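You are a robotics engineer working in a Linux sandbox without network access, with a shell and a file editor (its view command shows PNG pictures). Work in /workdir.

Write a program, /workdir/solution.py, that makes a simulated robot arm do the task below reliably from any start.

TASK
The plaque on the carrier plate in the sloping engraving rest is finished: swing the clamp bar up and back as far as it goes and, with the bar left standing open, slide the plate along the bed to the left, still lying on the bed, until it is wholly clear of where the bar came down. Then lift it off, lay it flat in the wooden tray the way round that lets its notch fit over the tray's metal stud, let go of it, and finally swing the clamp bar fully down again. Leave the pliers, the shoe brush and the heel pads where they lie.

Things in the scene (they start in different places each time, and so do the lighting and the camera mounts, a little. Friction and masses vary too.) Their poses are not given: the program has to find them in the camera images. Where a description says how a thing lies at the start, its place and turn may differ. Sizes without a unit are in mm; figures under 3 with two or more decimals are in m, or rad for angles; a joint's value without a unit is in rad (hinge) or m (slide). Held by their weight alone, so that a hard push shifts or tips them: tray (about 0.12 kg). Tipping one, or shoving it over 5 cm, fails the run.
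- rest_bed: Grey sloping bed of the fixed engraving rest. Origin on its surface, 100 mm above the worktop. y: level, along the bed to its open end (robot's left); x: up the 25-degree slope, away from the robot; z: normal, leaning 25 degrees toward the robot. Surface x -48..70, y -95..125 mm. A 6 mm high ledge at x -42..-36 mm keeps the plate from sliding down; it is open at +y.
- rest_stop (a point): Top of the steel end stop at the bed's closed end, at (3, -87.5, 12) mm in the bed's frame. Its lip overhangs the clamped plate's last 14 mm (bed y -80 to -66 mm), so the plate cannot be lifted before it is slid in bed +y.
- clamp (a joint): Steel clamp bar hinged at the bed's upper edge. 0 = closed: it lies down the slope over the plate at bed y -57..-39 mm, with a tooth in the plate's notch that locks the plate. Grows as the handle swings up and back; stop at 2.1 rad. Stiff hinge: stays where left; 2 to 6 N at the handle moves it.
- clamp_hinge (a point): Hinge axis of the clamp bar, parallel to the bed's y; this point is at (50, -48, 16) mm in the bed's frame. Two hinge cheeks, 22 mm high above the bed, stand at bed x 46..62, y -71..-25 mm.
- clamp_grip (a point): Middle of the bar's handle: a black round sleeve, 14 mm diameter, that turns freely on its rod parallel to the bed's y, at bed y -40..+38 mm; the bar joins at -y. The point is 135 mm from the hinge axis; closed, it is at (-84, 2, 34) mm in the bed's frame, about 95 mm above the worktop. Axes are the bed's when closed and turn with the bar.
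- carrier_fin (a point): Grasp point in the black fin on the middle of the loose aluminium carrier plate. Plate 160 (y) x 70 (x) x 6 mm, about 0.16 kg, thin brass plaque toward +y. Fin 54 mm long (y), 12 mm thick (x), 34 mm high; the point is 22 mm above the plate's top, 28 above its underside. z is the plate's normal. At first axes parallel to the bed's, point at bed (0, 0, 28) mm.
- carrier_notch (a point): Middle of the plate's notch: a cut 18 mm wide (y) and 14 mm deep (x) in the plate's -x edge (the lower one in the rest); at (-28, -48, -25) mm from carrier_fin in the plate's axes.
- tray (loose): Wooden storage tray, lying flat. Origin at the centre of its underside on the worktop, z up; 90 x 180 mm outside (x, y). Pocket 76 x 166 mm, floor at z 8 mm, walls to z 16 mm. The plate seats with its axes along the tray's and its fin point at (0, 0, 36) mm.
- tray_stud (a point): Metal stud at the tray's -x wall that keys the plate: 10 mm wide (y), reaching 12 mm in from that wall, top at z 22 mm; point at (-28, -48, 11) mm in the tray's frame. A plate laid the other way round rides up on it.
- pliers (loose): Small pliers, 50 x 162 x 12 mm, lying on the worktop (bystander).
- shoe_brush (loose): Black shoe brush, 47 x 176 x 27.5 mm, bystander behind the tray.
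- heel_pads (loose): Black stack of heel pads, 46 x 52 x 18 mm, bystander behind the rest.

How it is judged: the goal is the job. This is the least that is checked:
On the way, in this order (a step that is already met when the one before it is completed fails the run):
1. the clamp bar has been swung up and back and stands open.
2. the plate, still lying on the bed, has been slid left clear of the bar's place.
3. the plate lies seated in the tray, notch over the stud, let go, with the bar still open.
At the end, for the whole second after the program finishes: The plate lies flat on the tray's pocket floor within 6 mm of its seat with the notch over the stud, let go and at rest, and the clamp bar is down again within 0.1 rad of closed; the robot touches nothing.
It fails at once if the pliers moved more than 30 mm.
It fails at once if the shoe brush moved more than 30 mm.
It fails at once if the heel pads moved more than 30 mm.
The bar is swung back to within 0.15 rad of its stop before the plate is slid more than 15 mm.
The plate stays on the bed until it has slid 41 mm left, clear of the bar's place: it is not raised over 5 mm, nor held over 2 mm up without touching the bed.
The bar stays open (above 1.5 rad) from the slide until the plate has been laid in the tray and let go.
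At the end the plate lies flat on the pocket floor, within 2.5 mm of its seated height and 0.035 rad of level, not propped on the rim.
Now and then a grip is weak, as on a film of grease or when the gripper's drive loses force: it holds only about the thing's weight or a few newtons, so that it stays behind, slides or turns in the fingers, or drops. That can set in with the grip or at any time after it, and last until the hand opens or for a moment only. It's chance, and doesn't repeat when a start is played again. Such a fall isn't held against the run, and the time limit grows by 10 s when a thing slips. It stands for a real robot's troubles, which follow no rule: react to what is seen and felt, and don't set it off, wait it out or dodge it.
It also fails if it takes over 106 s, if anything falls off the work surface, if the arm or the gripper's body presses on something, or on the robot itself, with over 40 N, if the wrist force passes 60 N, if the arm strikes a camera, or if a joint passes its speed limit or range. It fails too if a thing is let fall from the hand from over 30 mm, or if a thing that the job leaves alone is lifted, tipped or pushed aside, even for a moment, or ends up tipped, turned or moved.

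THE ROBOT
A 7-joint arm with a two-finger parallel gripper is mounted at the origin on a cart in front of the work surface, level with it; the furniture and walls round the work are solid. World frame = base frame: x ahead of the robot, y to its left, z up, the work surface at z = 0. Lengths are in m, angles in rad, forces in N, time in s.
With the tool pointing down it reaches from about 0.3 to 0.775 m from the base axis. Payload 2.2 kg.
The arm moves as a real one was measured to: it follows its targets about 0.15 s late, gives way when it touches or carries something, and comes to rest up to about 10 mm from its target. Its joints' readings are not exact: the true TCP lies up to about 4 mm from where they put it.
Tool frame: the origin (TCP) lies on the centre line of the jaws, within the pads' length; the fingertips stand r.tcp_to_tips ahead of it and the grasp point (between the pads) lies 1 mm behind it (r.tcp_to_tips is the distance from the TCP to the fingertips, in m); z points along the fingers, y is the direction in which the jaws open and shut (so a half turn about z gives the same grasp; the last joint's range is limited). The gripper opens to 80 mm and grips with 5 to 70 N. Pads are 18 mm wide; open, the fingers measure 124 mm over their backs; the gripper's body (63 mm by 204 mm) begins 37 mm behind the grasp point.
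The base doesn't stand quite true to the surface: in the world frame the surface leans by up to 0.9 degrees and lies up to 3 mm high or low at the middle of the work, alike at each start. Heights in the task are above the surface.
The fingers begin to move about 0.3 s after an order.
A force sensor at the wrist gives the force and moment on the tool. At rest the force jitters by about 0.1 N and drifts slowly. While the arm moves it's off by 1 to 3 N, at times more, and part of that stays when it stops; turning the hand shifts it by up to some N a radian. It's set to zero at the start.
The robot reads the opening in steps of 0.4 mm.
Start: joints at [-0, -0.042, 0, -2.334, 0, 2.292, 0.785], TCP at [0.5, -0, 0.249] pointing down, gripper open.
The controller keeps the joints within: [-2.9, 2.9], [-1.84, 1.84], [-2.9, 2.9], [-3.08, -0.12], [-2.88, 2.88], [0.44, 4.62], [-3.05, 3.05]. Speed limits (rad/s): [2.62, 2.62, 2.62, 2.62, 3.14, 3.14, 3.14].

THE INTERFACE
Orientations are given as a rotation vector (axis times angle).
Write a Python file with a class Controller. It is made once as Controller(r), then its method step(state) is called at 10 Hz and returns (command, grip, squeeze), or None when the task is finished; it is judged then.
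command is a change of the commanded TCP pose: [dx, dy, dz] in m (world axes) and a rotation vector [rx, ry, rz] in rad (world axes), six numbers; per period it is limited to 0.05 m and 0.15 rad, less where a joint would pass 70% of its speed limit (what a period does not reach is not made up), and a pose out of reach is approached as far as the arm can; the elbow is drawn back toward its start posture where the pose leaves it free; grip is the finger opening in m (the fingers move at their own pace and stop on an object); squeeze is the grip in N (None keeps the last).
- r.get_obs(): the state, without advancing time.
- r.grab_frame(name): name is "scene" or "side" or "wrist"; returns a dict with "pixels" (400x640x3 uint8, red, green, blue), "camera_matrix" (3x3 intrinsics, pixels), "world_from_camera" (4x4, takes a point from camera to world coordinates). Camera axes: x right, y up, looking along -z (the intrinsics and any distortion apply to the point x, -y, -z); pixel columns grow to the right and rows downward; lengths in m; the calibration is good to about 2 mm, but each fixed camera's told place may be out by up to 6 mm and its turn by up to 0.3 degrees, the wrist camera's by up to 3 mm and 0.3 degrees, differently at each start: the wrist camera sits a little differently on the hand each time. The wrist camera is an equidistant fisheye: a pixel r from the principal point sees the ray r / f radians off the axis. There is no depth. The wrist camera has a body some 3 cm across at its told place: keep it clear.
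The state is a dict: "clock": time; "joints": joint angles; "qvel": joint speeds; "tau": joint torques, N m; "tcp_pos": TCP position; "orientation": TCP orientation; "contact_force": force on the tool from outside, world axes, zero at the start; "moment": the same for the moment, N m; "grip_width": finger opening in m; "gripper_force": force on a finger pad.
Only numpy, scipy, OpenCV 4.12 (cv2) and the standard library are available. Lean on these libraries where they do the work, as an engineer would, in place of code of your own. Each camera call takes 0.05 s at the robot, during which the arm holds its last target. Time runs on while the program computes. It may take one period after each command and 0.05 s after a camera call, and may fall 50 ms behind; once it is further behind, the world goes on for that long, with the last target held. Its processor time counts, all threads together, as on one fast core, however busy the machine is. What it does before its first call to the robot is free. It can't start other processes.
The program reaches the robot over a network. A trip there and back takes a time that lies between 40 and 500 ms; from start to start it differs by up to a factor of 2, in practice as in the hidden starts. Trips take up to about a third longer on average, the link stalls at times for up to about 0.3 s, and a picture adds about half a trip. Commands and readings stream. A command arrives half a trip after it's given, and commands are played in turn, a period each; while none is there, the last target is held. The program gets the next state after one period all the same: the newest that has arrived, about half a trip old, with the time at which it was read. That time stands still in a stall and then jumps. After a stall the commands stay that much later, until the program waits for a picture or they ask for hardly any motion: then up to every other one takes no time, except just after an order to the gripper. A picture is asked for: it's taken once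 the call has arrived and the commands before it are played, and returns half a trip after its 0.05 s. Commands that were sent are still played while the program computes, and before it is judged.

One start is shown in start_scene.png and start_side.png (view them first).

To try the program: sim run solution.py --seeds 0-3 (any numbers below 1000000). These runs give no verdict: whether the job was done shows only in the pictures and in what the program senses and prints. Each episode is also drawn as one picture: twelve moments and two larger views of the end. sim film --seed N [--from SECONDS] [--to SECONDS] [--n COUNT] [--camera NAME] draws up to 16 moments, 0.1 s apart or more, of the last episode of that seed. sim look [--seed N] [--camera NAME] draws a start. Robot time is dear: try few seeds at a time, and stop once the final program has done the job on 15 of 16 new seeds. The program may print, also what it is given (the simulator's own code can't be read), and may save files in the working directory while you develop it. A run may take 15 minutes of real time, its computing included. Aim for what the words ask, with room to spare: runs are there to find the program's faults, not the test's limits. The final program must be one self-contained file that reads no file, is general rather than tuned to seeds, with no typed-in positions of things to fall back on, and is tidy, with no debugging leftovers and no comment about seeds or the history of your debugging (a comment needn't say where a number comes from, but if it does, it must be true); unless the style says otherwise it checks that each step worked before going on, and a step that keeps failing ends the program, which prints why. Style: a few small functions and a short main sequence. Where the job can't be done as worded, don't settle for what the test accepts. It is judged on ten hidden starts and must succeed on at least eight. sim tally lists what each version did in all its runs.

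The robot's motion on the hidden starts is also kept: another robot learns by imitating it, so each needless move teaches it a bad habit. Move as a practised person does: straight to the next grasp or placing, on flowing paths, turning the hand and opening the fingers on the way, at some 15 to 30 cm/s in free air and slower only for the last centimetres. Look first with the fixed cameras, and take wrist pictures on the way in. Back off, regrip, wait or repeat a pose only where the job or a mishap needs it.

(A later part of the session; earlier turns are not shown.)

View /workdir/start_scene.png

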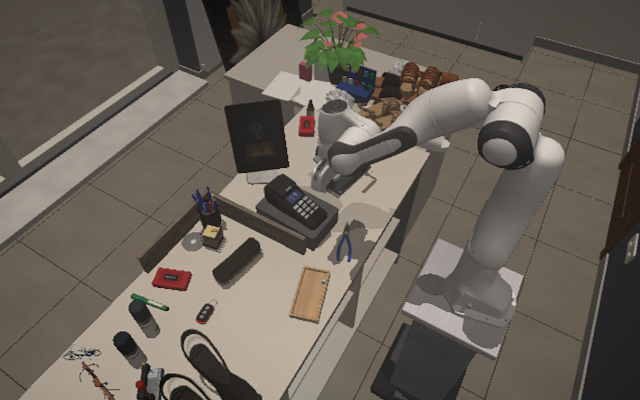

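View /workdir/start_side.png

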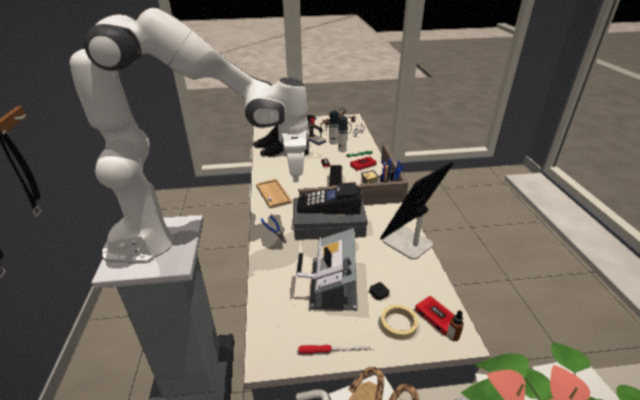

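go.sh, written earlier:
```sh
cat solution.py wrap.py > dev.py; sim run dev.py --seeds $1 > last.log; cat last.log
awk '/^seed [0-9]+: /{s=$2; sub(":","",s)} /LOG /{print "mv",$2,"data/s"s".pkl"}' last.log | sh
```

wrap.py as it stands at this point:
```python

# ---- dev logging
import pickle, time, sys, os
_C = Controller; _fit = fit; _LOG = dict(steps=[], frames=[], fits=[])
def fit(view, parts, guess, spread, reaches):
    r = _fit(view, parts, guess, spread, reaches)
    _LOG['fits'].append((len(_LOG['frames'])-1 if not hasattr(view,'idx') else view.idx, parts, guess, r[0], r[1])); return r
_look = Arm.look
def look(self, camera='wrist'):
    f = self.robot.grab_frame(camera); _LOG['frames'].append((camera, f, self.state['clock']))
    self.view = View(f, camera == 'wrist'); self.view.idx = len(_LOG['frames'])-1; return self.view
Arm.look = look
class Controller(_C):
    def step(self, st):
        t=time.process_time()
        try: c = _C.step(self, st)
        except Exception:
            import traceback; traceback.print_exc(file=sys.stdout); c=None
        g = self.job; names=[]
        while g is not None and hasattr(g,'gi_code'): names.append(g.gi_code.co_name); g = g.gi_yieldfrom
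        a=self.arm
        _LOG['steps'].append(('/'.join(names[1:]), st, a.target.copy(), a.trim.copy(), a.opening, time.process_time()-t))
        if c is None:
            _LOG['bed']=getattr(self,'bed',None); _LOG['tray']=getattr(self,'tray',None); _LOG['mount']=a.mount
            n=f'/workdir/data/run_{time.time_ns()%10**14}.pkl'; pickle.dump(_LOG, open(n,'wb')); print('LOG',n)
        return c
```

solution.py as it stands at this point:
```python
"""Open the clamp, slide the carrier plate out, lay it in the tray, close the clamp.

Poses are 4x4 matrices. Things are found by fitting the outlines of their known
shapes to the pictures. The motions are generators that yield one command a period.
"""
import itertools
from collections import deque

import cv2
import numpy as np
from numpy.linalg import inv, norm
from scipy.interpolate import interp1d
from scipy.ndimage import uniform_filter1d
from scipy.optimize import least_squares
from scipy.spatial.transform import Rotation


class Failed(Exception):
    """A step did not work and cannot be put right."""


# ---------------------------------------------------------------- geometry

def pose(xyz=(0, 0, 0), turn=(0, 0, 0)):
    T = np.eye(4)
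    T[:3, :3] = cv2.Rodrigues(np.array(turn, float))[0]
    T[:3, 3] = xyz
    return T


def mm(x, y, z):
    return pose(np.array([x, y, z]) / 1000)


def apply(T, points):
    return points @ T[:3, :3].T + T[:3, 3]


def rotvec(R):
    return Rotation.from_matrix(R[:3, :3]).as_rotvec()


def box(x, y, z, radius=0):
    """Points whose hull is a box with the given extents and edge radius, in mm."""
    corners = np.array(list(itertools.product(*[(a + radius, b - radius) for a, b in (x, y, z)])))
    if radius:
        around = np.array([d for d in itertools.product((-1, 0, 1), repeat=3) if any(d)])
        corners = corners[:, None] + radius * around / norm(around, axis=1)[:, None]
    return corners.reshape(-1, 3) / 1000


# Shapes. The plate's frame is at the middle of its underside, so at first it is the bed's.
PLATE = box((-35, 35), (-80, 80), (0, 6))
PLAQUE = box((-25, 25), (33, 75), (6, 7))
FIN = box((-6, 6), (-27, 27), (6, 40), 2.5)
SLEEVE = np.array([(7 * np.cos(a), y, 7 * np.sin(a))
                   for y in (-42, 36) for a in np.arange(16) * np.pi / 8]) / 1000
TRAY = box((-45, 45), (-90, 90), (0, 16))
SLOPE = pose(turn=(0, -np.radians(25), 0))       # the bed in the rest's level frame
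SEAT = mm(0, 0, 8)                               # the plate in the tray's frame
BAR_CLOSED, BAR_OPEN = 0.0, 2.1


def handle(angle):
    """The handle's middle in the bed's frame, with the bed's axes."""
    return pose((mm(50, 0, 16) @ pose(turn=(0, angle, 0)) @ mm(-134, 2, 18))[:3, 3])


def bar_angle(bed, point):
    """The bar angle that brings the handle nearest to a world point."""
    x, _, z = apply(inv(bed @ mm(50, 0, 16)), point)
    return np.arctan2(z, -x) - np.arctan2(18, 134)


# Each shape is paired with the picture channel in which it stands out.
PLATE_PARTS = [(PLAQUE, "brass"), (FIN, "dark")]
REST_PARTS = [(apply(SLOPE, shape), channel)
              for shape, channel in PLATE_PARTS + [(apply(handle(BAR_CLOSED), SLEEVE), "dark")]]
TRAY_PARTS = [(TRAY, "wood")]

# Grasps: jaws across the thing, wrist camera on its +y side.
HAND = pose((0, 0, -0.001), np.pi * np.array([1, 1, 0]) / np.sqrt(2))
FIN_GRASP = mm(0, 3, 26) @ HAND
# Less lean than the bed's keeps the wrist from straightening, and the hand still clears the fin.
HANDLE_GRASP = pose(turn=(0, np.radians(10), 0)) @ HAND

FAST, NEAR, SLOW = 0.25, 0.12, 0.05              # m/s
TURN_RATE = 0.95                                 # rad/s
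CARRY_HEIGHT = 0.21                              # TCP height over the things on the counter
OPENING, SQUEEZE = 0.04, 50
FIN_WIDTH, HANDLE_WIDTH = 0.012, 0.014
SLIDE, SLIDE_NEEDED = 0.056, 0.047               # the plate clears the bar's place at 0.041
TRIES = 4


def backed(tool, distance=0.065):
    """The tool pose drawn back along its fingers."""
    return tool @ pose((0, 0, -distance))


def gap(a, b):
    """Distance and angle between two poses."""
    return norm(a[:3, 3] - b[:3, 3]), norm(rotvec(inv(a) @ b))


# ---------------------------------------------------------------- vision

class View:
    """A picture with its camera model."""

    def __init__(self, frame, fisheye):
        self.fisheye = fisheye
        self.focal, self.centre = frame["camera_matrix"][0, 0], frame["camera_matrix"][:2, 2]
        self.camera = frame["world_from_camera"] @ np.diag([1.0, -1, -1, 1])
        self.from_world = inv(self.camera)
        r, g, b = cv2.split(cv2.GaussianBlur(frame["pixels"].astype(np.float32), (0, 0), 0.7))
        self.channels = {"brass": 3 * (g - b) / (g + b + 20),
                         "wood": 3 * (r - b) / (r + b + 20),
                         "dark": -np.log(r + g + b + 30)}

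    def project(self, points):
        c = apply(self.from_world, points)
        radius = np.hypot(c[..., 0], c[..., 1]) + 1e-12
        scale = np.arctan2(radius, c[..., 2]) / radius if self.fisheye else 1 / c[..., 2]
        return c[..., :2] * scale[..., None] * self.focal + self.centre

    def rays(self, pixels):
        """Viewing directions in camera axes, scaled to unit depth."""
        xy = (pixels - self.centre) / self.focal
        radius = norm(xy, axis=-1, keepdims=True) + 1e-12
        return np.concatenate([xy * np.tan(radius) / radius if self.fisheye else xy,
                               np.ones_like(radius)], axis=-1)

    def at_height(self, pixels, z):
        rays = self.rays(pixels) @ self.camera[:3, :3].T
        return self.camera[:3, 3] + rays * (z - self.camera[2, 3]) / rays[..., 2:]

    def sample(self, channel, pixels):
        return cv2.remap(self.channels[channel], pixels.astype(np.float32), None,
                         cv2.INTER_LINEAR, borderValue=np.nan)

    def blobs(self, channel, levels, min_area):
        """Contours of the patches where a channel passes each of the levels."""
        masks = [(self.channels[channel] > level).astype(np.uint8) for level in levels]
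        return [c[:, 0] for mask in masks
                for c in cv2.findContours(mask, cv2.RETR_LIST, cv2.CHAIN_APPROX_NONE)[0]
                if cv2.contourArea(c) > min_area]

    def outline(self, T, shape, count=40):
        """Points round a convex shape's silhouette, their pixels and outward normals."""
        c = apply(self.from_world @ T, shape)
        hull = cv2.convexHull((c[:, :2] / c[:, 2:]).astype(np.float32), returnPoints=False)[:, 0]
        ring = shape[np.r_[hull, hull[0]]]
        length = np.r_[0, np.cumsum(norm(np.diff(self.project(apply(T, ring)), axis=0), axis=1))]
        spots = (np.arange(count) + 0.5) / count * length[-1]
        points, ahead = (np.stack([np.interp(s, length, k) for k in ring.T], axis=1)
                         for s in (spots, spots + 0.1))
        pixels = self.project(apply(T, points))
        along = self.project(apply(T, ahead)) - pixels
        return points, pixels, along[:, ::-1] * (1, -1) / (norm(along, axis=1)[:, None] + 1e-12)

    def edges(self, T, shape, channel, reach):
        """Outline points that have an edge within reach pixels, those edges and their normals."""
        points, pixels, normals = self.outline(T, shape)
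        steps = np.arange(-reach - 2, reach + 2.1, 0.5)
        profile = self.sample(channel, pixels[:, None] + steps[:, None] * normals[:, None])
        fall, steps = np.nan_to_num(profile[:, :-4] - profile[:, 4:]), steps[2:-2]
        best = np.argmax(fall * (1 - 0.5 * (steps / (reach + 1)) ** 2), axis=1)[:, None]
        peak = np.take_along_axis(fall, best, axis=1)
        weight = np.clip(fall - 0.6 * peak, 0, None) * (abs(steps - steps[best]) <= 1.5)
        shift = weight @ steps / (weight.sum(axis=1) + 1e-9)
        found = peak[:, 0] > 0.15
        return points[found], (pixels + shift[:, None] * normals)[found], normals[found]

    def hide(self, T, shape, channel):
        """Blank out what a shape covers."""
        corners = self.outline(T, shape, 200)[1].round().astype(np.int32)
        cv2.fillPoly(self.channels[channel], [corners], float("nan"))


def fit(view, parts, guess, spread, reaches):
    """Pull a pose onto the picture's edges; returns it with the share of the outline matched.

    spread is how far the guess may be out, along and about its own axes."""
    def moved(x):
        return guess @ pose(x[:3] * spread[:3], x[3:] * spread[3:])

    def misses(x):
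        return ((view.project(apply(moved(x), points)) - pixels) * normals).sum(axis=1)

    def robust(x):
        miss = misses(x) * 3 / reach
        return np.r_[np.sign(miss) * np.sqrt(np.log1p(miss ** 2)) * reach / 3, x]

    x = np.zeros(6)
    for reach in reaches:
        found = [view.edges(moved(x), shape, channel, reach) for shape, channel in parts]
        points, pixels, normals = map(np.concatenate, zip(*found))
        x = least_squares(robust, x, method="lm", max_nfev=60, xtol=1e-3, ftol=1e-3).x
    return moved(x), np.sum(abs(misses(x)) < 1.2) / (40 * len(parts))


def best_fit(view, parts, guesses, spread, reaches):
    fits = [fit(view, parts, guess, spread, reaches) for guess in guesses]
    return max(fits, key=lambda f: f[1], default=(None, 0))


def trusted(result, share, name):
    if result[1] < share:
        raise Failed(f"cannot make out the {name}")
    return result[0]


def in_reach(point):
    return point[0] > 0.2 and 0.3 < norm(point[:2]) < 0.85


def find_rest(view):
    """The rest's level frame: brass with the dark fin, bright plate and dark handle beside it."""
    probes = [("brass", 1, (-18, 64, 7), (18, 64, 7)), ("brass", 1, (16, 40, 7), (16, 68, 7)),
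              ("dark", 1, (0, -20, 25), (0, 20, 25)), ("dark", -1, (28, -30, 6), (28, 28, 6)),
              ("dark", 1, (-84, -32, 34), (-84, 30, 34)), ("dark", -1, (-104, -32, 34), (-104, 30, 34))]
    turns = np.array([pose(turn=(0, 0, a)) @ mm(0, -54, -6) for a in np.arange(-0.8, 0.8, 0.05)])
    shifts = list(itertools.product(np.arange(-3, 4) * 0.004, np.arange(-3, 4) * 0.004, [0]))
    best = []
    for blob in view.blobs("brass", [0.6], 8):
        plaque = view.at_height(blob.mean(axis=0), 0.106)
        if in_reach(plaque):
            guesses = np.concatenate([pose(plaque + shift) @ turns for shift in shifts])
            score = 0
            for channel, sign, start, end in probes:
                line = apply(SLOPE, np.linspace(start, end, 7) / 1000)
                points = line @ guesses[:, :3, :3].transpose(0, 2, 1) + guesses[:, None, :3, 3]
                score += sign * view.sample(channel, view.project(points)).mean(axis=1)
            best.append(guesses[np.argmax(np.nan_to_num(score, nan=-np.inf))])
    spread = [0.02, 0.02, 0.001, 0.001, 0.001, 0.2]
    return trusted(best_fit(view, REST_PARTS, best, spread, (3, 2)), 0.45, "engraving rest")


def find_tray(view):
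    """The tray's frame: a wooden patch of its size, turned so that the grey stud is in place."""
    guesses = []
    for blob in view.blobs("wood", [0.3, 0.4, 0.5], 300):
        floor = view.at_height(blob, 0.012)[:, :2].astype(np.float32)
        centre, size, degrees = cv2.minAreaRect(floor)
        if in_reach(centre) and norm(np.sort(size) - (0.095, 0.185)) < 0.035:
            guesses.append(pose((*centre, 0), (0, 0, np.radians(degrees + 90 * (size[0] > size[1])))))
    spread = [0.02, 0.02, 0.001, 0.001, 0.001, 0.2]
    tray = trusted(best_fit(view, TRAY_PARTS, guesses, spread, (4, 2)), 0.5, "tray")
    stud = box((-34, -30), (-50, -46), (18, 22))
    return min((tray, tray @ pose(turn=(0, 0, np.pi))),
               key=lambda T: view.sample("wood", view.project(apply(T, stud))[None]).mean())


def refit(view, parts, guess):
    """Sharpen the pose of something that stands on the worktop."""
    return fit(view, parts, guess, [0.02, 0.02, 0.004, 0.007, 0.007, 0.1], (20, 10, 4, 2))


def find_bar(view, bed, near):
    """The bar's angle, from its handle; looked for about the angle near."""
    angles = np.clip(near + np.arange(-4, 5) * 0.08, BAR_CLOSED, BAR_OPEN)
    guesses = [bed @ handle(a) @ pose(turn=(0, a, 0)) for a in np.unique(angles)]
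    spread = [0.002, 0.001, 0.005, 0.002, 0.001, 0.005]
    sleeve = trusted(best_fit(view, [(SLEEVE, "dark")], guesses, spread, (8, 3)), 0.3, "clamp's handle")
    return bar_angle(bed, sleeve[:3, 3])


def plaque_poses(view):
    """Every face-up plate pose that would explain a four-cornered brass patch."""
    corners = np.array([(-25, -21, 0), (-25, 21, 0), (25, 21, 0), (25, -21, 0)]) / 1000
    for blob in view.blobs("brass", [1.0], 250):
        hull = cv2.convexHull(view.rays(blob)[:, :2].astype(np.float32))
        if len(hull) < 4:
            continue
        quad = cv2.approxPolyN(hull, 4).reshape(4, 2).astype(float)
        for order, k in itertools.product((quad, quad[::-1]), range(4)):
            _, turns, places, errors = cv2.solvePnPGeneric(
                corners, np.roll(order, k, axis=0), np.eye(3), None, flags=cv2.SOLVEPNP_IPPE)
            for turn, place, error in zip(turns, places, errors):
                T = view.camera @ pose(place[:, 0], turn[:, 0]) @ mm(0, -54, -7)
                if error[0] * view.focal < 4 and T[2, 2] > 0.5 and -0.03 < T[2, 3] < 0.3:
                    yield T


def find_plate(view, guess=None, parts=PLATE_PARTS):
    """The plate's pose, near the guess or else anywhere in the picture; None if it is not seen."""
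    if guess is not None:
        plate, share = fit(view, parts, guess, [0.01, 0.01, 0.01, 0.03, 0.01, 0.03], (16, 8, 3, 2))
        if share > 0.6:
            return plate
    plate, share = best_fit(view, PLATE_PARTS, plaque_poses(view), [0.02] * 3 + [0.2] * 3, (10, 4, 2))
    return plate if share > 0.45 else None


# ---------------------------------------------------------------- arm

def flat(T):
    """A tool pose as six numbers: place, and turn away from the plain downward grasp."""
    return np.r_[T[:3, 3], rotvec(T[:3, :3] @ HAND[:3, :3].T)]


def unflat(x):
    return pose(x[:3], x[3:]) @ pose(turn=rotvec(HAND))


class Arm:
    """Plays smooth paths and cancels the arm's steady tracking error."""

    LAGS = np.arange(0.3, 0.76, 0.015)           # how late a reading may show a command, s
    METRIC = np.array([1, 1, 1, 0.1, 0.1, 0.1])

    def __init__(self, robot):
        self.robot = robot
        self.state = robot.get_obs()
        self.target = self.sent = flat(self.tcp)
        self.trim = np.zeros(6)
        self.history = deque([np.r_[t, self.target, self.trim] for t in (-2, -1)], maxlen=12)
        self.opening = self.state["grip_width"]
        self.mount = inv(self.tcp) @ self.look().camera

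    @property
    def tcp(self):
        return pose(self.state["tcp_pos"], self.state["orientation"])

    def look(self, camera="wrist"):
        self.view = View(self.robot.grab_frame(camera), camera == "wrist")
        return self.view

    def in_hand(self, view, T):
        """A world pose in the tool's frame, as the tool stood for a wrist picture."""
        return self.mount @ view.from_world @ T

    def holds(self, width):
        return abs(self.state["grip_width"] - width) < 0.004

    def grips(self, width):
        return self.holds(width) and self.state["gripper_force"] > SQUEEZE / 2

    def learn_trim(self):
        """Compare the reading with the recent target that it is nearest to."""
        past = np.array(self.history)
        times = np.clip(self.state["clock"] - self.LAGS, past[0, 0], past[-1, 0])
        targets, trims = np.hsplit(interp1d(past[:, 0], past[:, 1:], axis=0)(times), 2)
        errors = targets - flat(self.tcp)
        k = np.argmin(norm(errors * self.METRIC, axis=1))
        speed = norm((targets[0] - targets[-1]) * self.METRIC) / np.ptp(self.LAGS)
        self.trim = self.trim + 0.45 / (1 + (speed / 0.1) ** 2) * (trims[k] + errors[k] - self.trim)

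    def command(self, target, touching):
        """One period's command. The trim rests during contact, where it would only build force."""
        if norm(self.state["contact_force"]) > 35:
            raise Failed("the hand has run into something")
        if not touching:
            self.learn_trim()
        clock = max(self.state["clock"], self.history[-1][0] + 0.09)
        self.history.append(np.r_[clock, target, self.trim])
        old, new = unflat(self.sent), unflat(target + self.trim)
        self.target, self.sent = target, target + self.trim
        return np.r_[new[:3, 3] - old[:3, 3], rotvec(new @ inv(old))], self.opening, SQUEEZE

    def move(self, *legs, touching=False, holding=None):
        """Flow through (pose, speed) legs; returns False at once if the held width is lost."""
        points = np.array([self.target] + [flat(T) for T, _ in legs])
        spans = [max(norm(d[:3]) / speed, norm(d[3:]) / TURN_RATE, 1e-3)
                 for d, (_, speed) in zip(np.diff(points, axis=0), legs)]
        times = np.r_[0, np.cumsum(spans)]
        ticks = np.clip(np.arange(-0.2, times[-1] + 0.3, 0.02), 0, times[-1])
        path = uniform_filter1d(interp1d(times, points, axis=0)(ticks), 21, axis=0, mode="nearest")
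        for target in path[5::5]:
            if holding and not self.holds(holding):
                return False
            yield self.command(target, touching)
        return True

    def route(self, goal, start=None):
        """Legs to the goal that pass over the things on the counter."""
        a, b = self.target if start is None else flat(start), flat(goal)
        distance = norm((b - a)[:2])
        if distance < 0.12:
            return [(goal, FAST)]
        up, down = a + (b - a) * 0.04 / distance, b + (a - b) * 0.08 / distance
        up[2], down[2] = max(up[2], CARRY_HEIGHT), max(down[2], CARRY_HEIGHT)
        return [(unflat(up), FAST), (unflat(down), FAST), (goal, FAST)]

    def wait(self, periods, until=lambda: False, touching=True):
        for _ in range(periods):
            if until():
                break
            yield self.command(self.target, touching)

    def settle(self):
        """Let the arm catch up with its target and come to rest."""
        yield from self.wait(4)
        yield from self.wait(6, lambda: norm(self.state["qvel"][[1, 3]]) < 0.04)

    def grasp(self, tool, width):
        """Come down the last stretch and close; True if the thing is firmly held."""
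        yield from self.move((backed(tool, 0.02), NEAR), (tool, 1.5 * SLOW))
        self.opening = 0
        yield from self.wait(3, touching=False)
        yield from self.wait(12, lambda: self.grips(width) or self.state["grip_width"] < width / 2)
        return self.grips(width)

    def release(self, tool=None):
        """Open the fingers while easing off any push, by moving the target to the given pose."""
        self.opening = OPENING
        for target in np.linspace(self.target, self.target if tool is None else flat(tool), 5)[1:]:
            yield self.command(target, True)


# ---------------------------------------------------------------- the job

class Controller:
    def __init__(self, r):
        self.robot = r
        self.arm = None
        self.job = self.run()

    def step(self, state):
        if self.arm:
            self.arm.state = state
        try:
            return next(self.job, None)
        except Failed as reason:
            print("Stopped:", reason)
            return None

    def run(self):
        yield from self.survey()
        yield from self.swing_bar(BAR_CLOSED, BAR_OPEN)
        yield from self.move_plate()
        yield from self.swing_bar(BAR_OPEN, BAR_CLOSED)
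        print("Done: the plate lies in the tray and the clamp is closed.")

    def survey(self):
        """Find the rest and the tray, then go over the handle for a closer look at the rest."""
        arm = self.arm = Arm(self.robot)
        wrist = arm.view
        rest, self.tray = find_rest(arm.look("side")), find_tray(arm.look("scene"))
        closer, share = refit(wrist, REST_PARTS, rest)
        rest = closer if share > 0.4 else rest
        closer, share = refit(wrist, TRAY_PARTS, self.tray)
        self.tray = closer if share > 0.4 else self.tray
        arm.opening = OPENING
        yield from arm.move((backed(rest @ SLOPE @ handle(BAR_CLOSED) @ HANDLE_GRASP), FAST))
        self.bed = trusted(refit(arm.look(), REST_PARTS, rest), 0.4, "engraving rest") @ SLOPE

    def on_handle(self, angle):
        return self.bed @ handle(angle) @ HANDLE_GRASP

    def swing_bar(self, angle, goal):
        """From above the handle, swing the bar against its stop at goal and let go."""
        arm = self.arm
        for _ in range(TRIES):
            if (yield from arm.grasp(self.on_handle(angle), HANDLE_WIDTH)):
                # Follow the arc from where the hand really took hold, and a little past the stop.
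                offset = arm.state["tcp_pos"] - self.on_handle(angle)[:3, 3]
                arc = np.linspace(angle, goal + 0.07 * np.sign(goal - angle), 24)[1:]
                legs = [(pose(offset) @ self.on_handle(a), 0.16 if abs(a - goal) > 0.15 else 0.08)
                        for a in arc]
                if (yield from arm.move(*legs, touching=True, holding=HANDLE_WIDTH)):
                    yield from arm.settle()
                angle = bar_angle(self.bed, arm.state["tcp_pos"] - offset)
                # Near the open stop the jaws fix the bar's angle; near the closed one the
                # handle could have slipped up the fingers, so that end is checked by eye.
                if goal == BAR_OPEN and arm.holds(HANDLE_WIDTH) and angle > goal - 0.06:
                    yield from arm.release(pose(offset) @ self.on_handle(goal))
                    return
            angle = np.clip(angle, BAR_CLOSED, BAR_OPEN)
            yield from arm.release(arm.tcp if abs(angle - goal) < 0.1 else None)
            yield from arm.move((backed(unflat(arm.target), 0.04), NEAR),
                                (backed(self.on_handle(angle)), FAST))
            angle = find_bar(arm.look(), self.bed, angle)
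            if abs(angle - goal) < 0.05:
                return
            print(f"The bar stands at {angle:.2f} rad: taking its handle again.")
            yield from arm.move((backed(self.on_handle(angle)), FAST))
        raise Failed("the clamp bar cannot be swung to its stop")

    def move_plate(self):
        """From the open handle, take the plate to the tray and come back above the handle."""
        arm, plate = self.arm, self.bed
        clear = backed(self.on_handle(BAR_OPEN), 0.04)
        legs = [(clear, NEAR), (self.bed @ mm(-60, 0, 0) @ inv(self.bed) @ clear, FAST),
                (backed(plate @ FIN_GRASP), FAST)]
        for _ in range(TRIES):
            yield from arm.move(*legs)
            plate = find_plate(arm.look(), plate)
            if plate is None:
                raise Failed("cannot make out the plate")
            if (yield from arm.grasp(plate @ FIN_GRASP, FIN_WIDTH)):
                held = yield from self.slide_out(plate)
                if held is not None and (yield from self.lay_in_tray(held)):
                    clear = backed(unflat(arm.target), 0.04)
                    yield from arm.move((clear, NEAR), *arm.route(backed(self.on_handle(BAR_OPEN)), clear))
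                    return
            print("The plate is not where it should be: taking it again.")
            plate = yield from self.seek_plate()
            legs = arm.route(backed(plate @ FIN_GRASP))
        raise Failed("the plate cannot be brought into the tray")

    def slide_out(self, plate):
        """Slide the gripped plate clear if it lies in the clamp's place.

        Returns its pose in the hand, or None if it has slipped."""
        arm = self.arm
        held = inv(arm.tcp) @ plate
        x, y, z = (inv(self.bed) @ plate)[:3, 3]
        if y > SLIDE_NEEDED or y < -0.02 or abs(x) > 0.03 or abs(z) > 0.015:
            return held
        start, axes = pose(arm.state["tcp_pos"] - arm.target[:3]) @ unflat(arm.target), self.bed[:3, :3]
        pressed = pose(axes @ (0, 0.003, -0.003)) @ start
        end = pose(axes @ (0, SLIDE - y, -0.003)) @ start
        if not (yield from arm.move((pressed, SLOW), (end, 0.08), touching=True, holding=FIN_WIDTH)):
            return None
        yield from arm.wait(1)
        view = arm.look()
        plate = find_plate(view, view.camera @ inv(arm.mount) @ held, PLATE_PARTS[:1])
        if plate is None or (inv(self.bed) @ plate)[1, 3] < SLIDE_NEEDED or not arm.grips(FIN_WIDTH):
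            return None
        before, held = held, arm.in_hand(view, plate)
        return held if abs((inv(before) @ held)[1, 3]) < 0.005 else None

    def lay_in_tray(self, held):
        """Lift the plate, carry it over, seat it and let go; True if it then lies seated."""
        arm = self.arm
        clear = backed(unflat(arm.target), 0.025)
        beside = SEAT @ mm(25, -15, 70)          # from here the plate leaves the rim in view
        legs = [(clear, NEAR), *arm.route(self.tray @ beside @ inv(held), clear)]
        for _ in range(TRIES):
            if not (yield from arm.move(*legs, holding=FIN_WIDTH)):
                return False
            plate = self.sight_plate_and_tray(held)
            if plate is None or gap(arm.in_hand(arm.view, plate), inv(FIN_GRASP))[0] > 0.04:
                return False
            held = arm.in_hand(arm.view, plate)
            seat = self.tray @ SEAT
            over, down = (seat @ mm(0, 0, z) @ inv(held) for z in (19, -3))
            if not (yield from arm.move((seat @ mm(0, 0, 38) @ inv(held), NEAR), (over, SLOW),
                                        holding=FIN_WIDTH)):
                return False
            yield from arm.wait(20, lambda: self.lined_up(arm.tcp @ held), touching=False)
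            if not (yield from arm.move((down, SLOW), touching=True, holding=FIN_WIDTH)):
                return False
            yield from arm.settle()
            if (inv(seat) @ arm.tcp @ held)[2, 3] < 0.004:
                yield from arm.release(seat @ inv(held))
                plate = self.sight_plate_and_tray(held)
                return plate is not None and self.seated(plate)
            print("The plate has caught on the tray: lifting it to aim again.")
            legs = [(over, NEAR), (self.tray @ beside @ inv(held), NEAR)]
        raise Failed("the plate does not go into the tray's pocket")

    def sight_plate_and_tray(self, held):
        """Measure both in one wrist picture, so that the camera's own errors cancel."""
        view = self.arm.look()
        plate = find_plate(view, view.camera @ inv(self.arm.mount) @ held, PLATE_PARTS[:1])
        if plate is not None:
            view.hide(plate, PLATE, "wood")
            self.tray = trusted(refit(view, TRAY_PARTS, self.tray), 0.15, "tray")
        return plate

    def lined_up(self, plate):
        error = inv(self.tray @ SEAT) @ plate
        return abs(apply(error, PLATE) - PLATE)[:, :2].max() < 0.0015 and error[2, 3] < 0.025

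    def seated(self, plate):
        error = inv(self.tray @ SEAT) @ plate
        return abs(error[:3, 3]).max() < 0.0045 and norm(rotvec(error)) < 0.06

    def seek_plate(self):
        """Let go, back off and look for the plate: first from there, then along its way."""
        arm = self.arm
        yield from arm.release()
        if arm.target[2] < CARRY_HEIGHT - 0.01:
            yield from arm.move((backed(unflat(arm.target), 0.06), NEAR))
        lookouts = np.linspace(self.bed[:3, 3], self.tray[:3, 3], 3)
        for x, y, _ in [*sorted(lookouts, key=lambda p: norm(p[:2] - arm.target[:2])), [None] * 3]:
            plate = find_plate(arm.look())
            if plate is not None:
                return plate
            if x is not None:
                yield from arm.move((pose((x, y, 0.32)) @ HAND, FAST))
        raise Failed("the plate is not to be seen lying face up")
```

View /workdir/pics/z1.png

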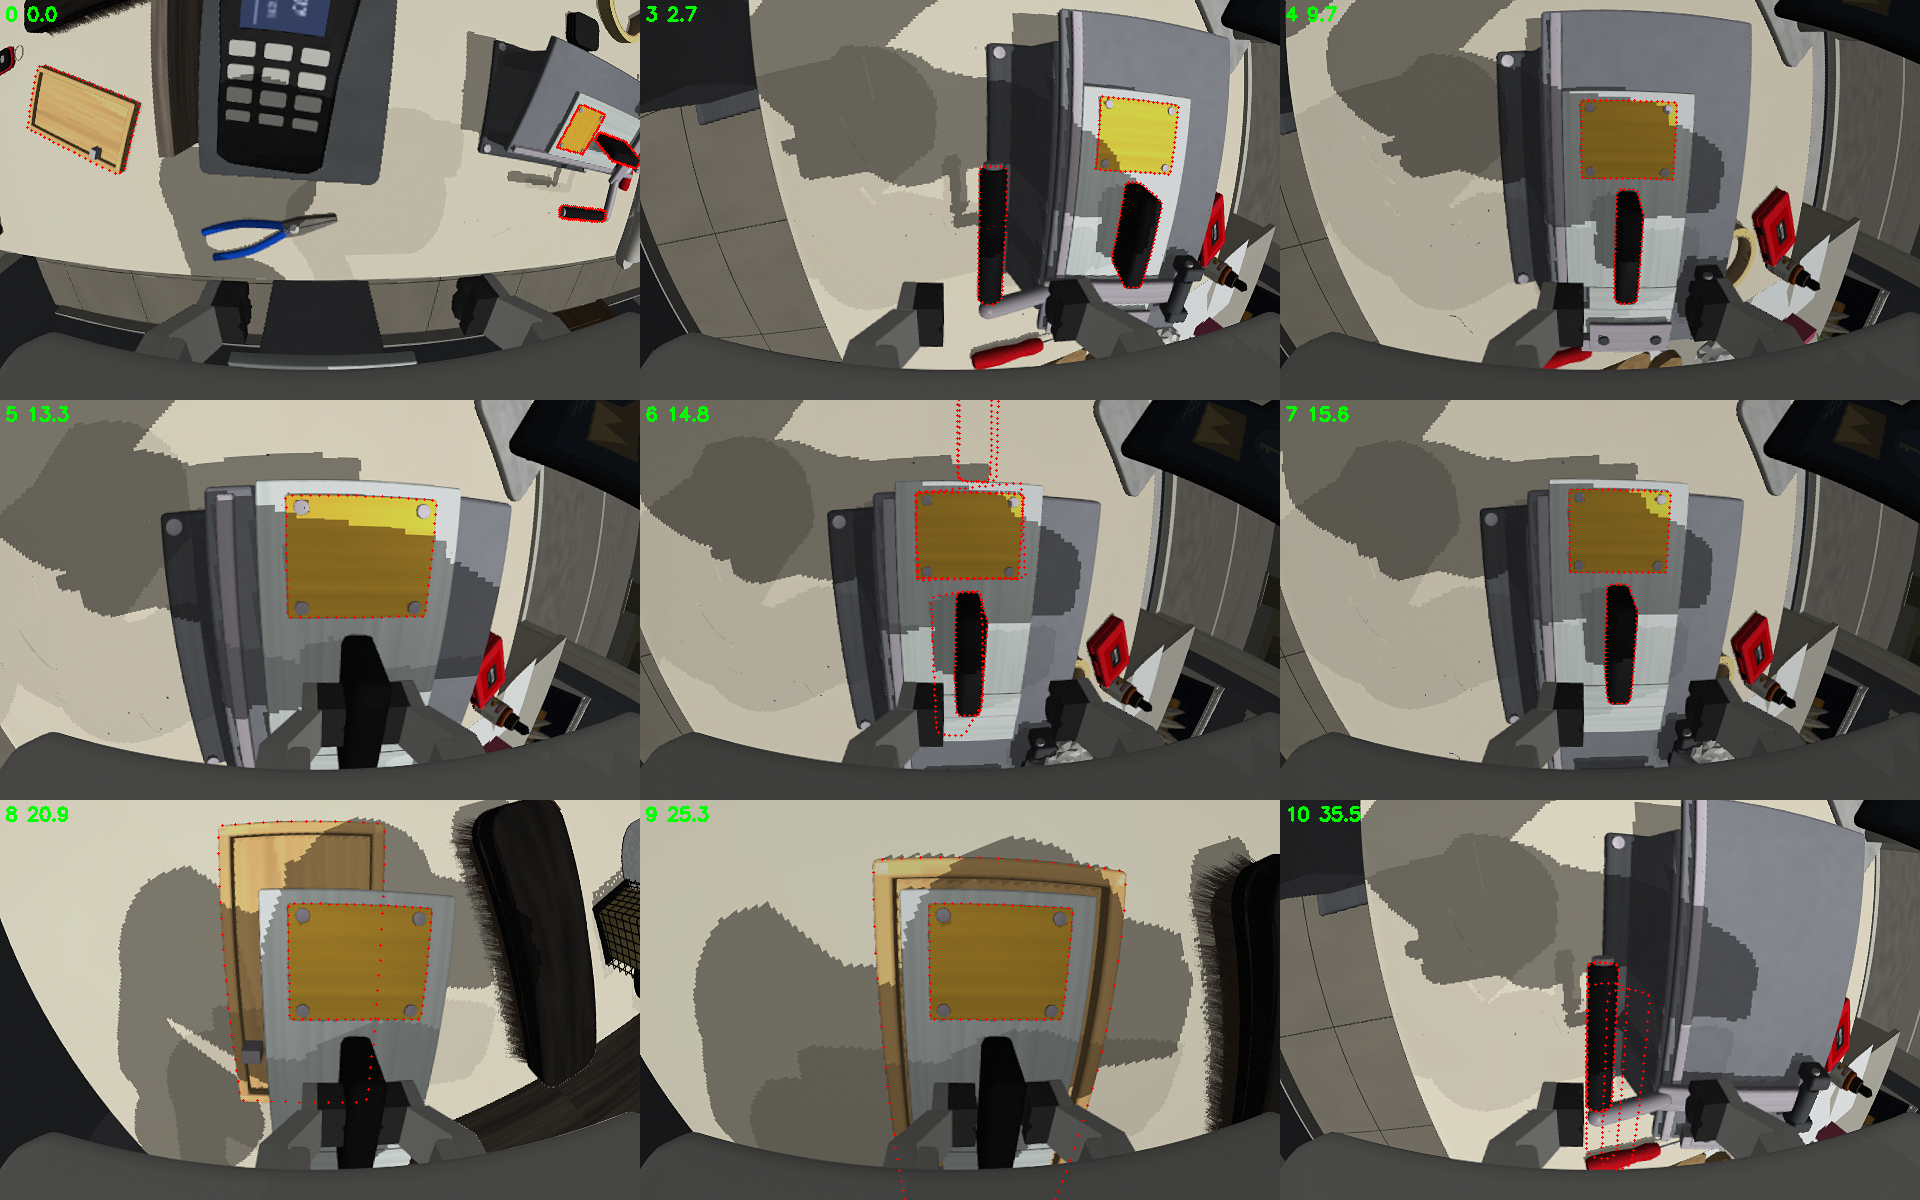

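```bash
cd /workdir; python3 - <<'E'
s=open('solution.py').read()
def rep(a,b):
    global s
    assert s.count(a)==1,a
    s=s.replace(a,b)
rep('''        self.view = View(self.robot.grab_frame(camera), camera == "wrist")
        return self.view
''','''        self.view = View(self.robot.grab_frame(camera), camera == "wrist")
        self.state = self.robot.get_obs()
        return self.view
''')
rep('''        if not touching:
            self.learn_trim()
        clock = max(self.state["clock"], self.history[-1][0] + 0.09)
''','''        clock = max(self.state["clock"], self.history[-1][0] + 0.09)
        if clock > self.history[-1][0] + 0.2:
            self.history.append(np.r_[clock - 0.1, self.target, self.trim])
        if not touching:
            self.learn_trim()
''')
rep('''        self.opening = 0
        yield from self.wait(3, touching=False)
''','''        yield from self.wait(12, lambda: gap(self.tcp, tool)[0] < 0.005, touching=False)
        self.opening = 0
        yield from self.wait(2, touching=False)
''')
rep("OPENING, SQUEEZE = 0.04, 50","OPENING, SQUEEZE = 0.046, 50")
rep("SLIDE, SLIDE_NEEDED = 0.056, 0.047 ","SLIDE, SLIDE_NEEDED = 0.062, 0.047 ")
a=s.index('        held = inv(arm.tcp) @ plate\n'); b=s.index('    def lay_in_tray')
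s=s[:a]+'''        held = inv(arm.tcp) @ plate
        for _ in range(TRIES):
            x, y, z = (inv(self.bed) @ plate)[:3, 3]
            if not -0.02 < y < SLIDE_NEEDED or abs(x) > 0.03 or abs(z) > 0.015:
                return held
            start = pose(arm.state["tcp_pos"] - arm.target[:3]) @ unflat(arm.target)
            pressed, end = (pose(self.bed[:3, :3] @ (0, d, -0.0015)) @ start for d in (0.003, SLIDE - y))
            if not (yield from arm.move((pressed, SLOW), (end, 0.08), holding=FIN_WIDTH)):
                return None
            yield from arm.wait(1)
            plate, now = self.sight_plate(held)
            if plate is None or abs((inv(held) @ now)[1, 3]) > 0.005 or not arm.grips(FIN_WIDTH):
                return None
            held = now
        raise Failed("the plate does not slide along the bed")

'''+s[b:]
rep('''            plate = self.sight_plate_and_tray(held)
            if plate is None or gap(arm.in_hand(arm.view, plate), inv(FIN_GRASP))[0] > 0.04:
                return False
            held = arm.in_hand(arm.view, plate)
''','''            plate, held = self.sight_plate_and_tray(held)
            if plate is None or gap(held, inv(FIN_GRASP))[0] > 0.04:
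                return False
''')
rep('''                plate = self.sight_plate_and_tray(held)
                return''','''                plate, _ = self.sight_plate_and_tray(held)
                return''')
a=s.index('    def sight_plate_and_tray'); b=s.index('    def lined_up')
s=s[:a]+'''    def sight_plate(self, held):
        """The plate between the fingers: its pose in the world and in the hand, or None twice."""
        view = self.arm.look()
        tool = view.camera @ inv(self.arm.mount)
        plate = find_plate(view, tool @ held, PLATE_PARTS[:1])
        return (None, None) if plate is None else (plate, inv(tool) @ plate)

    def sight_plate_and_tray(self, held):
        """Measure both in one picture, so that the camera's own errors cancel."""
        plate, held = self.sight_plate(held)
        if plate is not None:
            self.arm.view.hide(plate, PLATE, "wood")
            self.tray = trusted(refit(self.arm.view, TRAY_PARTS, self.tray), 0.15, "tray")
        return plate, held

'''+s[b:]
a=s.index('    def in_hand'); b=s.index('    def holds')
s=s[:a]+s[b:]
rep("for z in (19, -3))","for z in (17, -3))")
rep("max() < 0.0015 and","max() < 0.0018 and")
rep("0.16 if abs(a - goal)","0.15 if abs(a - goal)")
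rep('''            yield from arm.move(*legs)
            plate = find_plate(arm.look(), plate)
            if plate is None:
''','''            if gap(arm.tcp, legs[-1][0])[0] > 0.04:
                yield from arm.move(*legs)
                plate = find_plate(arm.look(), plate)
            if plate is None:
''')
open('solution.py','w').write(s)
s=open('wrap.py').read()
rep("self.view.idx = len(_LOG['frames'])-1; return","self.view.idx = len(_LOG['frames'])-1; self.state=self.robot.get_obs(); return")
open('wrap.py','w').write(s)
E
cat > sm.py <<'E'
from solution import *
import pickle,sys
np.set_printoptions(precision=1,suppress=True,linewidth=220,floatmode='fixed')
for sd in sys.argv[1:]:
    L=pickle.load(open(f'data/s{sd}.pkl','rb')); S=L['steps']; bed=L['bed']; tray=L['tray']
    yaw=lambda X:round(np.degrees(np.arctan2(X[1,0],X[0,0])))
    print('== seed',sd,'rest',bed[:3,3]*1000,yaw(bed),'tray',tray[:3,3]*1000,yaw(tray),'maxcpu',round(max(s[5] for s in S[1:]),2), 'shares',[round(float(f[4]),2) for f in L['fits'] if L['frames'][f[0]][0]=='wrist'][:9])
    loc=lambda F,st:apply(inv(F),st['tcp_pos'])*1000
    G=[(k,list(g)) for k,g in itertools.groupby(S,key=lambda s:s[0])]
    out=[]
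    for k,g in G:
        st=g[-1][1]; F=np.array([s[1]['contact_force'] for s in g])
        if k.endswith('grasp/wait'): out.append(f"grasp@{st['clock']:.1f}({len(g)}) {loc(bed,st)}")
        if k=='swing_bar/move' and len(g)>18: out.append(f"swingF {norm(F,axis=1).max():.0f}")
        if k=='swing_bar/settle/wait': out.append(f"end {loc(bed,st)} F{norm(F[-1]):.0f}")
        if k.endswith('slide_out/move'):
            P=np.array([loc(bed,s[1]) for s in g]);Fb=(F-F[0])@bed[:3,:3]; out.append(f"\n   slide dx {P[:,0].min()-P[0,0]:.1f}..{P[:,0].max()-P[0,0]:.1f} dz {P[:,2].min()-P[0,2]:.1f}..{P[:,2].max()-P[0,2]:.1f} dy {P[-1,1]-P[0,1]:.0f} Fz {Fb[4:,2].min():.0f}..{Fb[:,2].max():.0f}")
        if k.endswith('lay_in_tray/wait'): out.append(f"hover({len(g)})")
        if k.endswith('tray/settle/wait'): out.append(f"seat {loc(tray@SEAT,st)-apply(inv(tray@SEAT),g[-1][2][:3])*1000} F{F[-1]}")
    print('  ',' | '.join(out))
    w=[(round(s[1]['clock'],1),round(s[1]['grip_width']*1000,1),round(s[1]['gripper_force'])) for s in S if s[4]==0 and 'grasp' not in s[0] and s[1]['gripper_force']<45]
    if w: print('   WEAK',w[:3],'...',w[-2:],len(w))
    P=[f for f in L['fits'] if f[1][0][1]=='brass' and len(f[1])==1]
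    if P: X=inv(tray@SEAT)@P[-1][3]; print('   final plate',X[:3,3]*1000,np.degrees(rotvec(X)))
E
sh go.sh 0-3; python3 sm.py 0 1 2 3
```

```text
seed 0: ran (33.19 s)
  peaks (forces smoothed over 0.04 s; joint_speed as a share of its limit): {'wrist_N': 17.49, 'joint_speed': 0.55}
  printed:
    Done: the plate lies in the tray and the clamp is closed.
    LOG /workdir/data/run_13963069731831.pkl
seed 1: ran (33.93 s, 0.05 s of it while the program computed)
  peaks (forces smoothed over 0.04 s; joint_speed as a share of its limit): {'wrist_N': 17.06, 'joint_speed': 0.59}
  printed:
    Done: the plate lies in the tray and the clamp is closed.
    LOG /workdir/data/run_13961184499223.pkl
seed 2: ran (34.58 s)
  peaks (forces smoothed over 0.04 s; joint_speed as a share of its limit): {'wrist_N': 18.48, 'joint_speed': 0.52}
  printed:
    Done: the plate lies in the tray and the clamp is closed.
    LOG /workdir/data/run_13967319096313.pkl
seed 3: ran (35.18 s)
  peaks (forces smoothed over 0.04 s; joint_speed as a share of its limit): {'wrist_N': 17.4, 'joint_speed': 0.58}
  printed:
    Done: the plate lies in the tray and the clamp is closed.
    LOG /workdir/data/run_13966579771804.pkl
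seed 0 drawn, picture: /workdir/pics/film_14_0.png
seed 1 drawn, picture: /workdir/pics/film_14_1.png
seed 2 drawn, picture: /workdir/pics/film_14_2.png
seed 3 drawn, picture: /workdir/pics/film_14_3.png
4 run
== seed 0 rest [ 597.2 -236.6   98.5] -10 tray [438.3 404.7  -7.7] -45 maxcpu 0.04 shares [0.98, 0.97, 0.93, 0.95, 1.0, 1.0, 0.62, 1.0, 0.68]
   grasp@4.7(10) [-85.0   2.2  33.9] | swingF 19 | end [132.3   1.9 123.5] F14 | grasp@11.8(9) [ 1.0  1.9 29.5] | 
   slide dx 0.0..5.0 dz -1.2..0.0 dy 52 Fz 2..12 | hover(3) | seat [ 0.7 -0.3  4.2] F[-2.0 -0.3 -1.4] | grasp@26.9(15) [136.4   3.1 121.4] | swingF 17 | end [-86.1   3.3  27.2] F23
   final plate [0.2 0.3 0.8] [-0.1 -0.1 -1.3]
== seed 1 rest [ 557.7 -215.9   97.6] 11 tray [558.1 336.6  -7.1] 4 maxcpu 0.04 shares [0.98, 1.0, 0.97, 0.99, 1.0, 1.0, 0.57, 1.0, 0.65]
   grasp@5.4(10) [-80.8   0.6  33.6] | swingF 18 | end [135.6   0.0 122.2] F11 | grasp@12.8(12) [ 1.8  1.7 27.7] | 
   slide dx -0.1..2.6 dz -1.2..0.0 dy 40 Fz 1..11 | hover(9) | seat [-2.0 -1.9  4.1] F[-0.1  2.0  0.7] | grasp@27.7(12) [135.4   2.0 123.1] | swingF 15 | end [-82.0   2.5  33.3] F20
   final plate [-1.8 -1.9  0.8] [-0.1 -0.1 -0.0]
== seed 2 rest [ 622.0 -244.9   98.3] -9 tray [507.8 342.8  -7.9] -32 maxcpu 0.04 shares [0.96, 1.0, 0.96, 0.93, 1.0, 1.0, 0.62, 1.0, 0.62]
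   grasp@5.2(10) [-81.5   2.0  34.4] | swingF 18 | end [133.4   2.2 122.0] F13 | grasp@13.2(17) [-2.7  4.3 24.5] | 
   slide dx 0.0..5.6 dz -1.4..0.0 dy 41 Fz 4..13 | hover(4) | seat [0.2 0.6 4.2] F[-0.4  0.4 -0.4] | grasp@28.2(12) [135.4   3.1 122.2] | swingF 17 | end [-84.5   3.1  35.3] F3
   final plate [0.1 1.2 0.7] [ 0.0 -0.1 -0.9]
== seed 3 rest [ 576.6 -313.5  100.0] 3 tray [579.5 366.6  -6.4] 2 maxcpu 0.04 shares [0.86, 1.0, 0.93, 0.97, 1.0, 1.0, 0.6, 1.0, 0.62]
   grasp@5.3(10) [-81.1   1.0  33.7] | swingF 19 | end [133.2   0.7 122.1] F13 | grasp@12.8(11) [ 0.5  2.0 28.8] | 
   slide dx -0.0..3.3 dz -3.6..0.2 dy 41 Fz -6..3 | hover(11) | seat [-2.4 -1.8  3.6] F[-1.5 -0.5  2.1] | grasp@29.0(11) [135.7   2.1 122.8] | swingF 15 | end [-84.6   2.2  31.5] F16
   WEAK [(13.4, 12.1, 15), (13.6, 12.1, 14), (13.6, 12.1, 14)] ... [(13.6, 12.1, 14), (13.6, 12.1, 14)] 3
   final plate [-2.3 -2.0  0.4] [ 0.4 -0.1  0.1]
```

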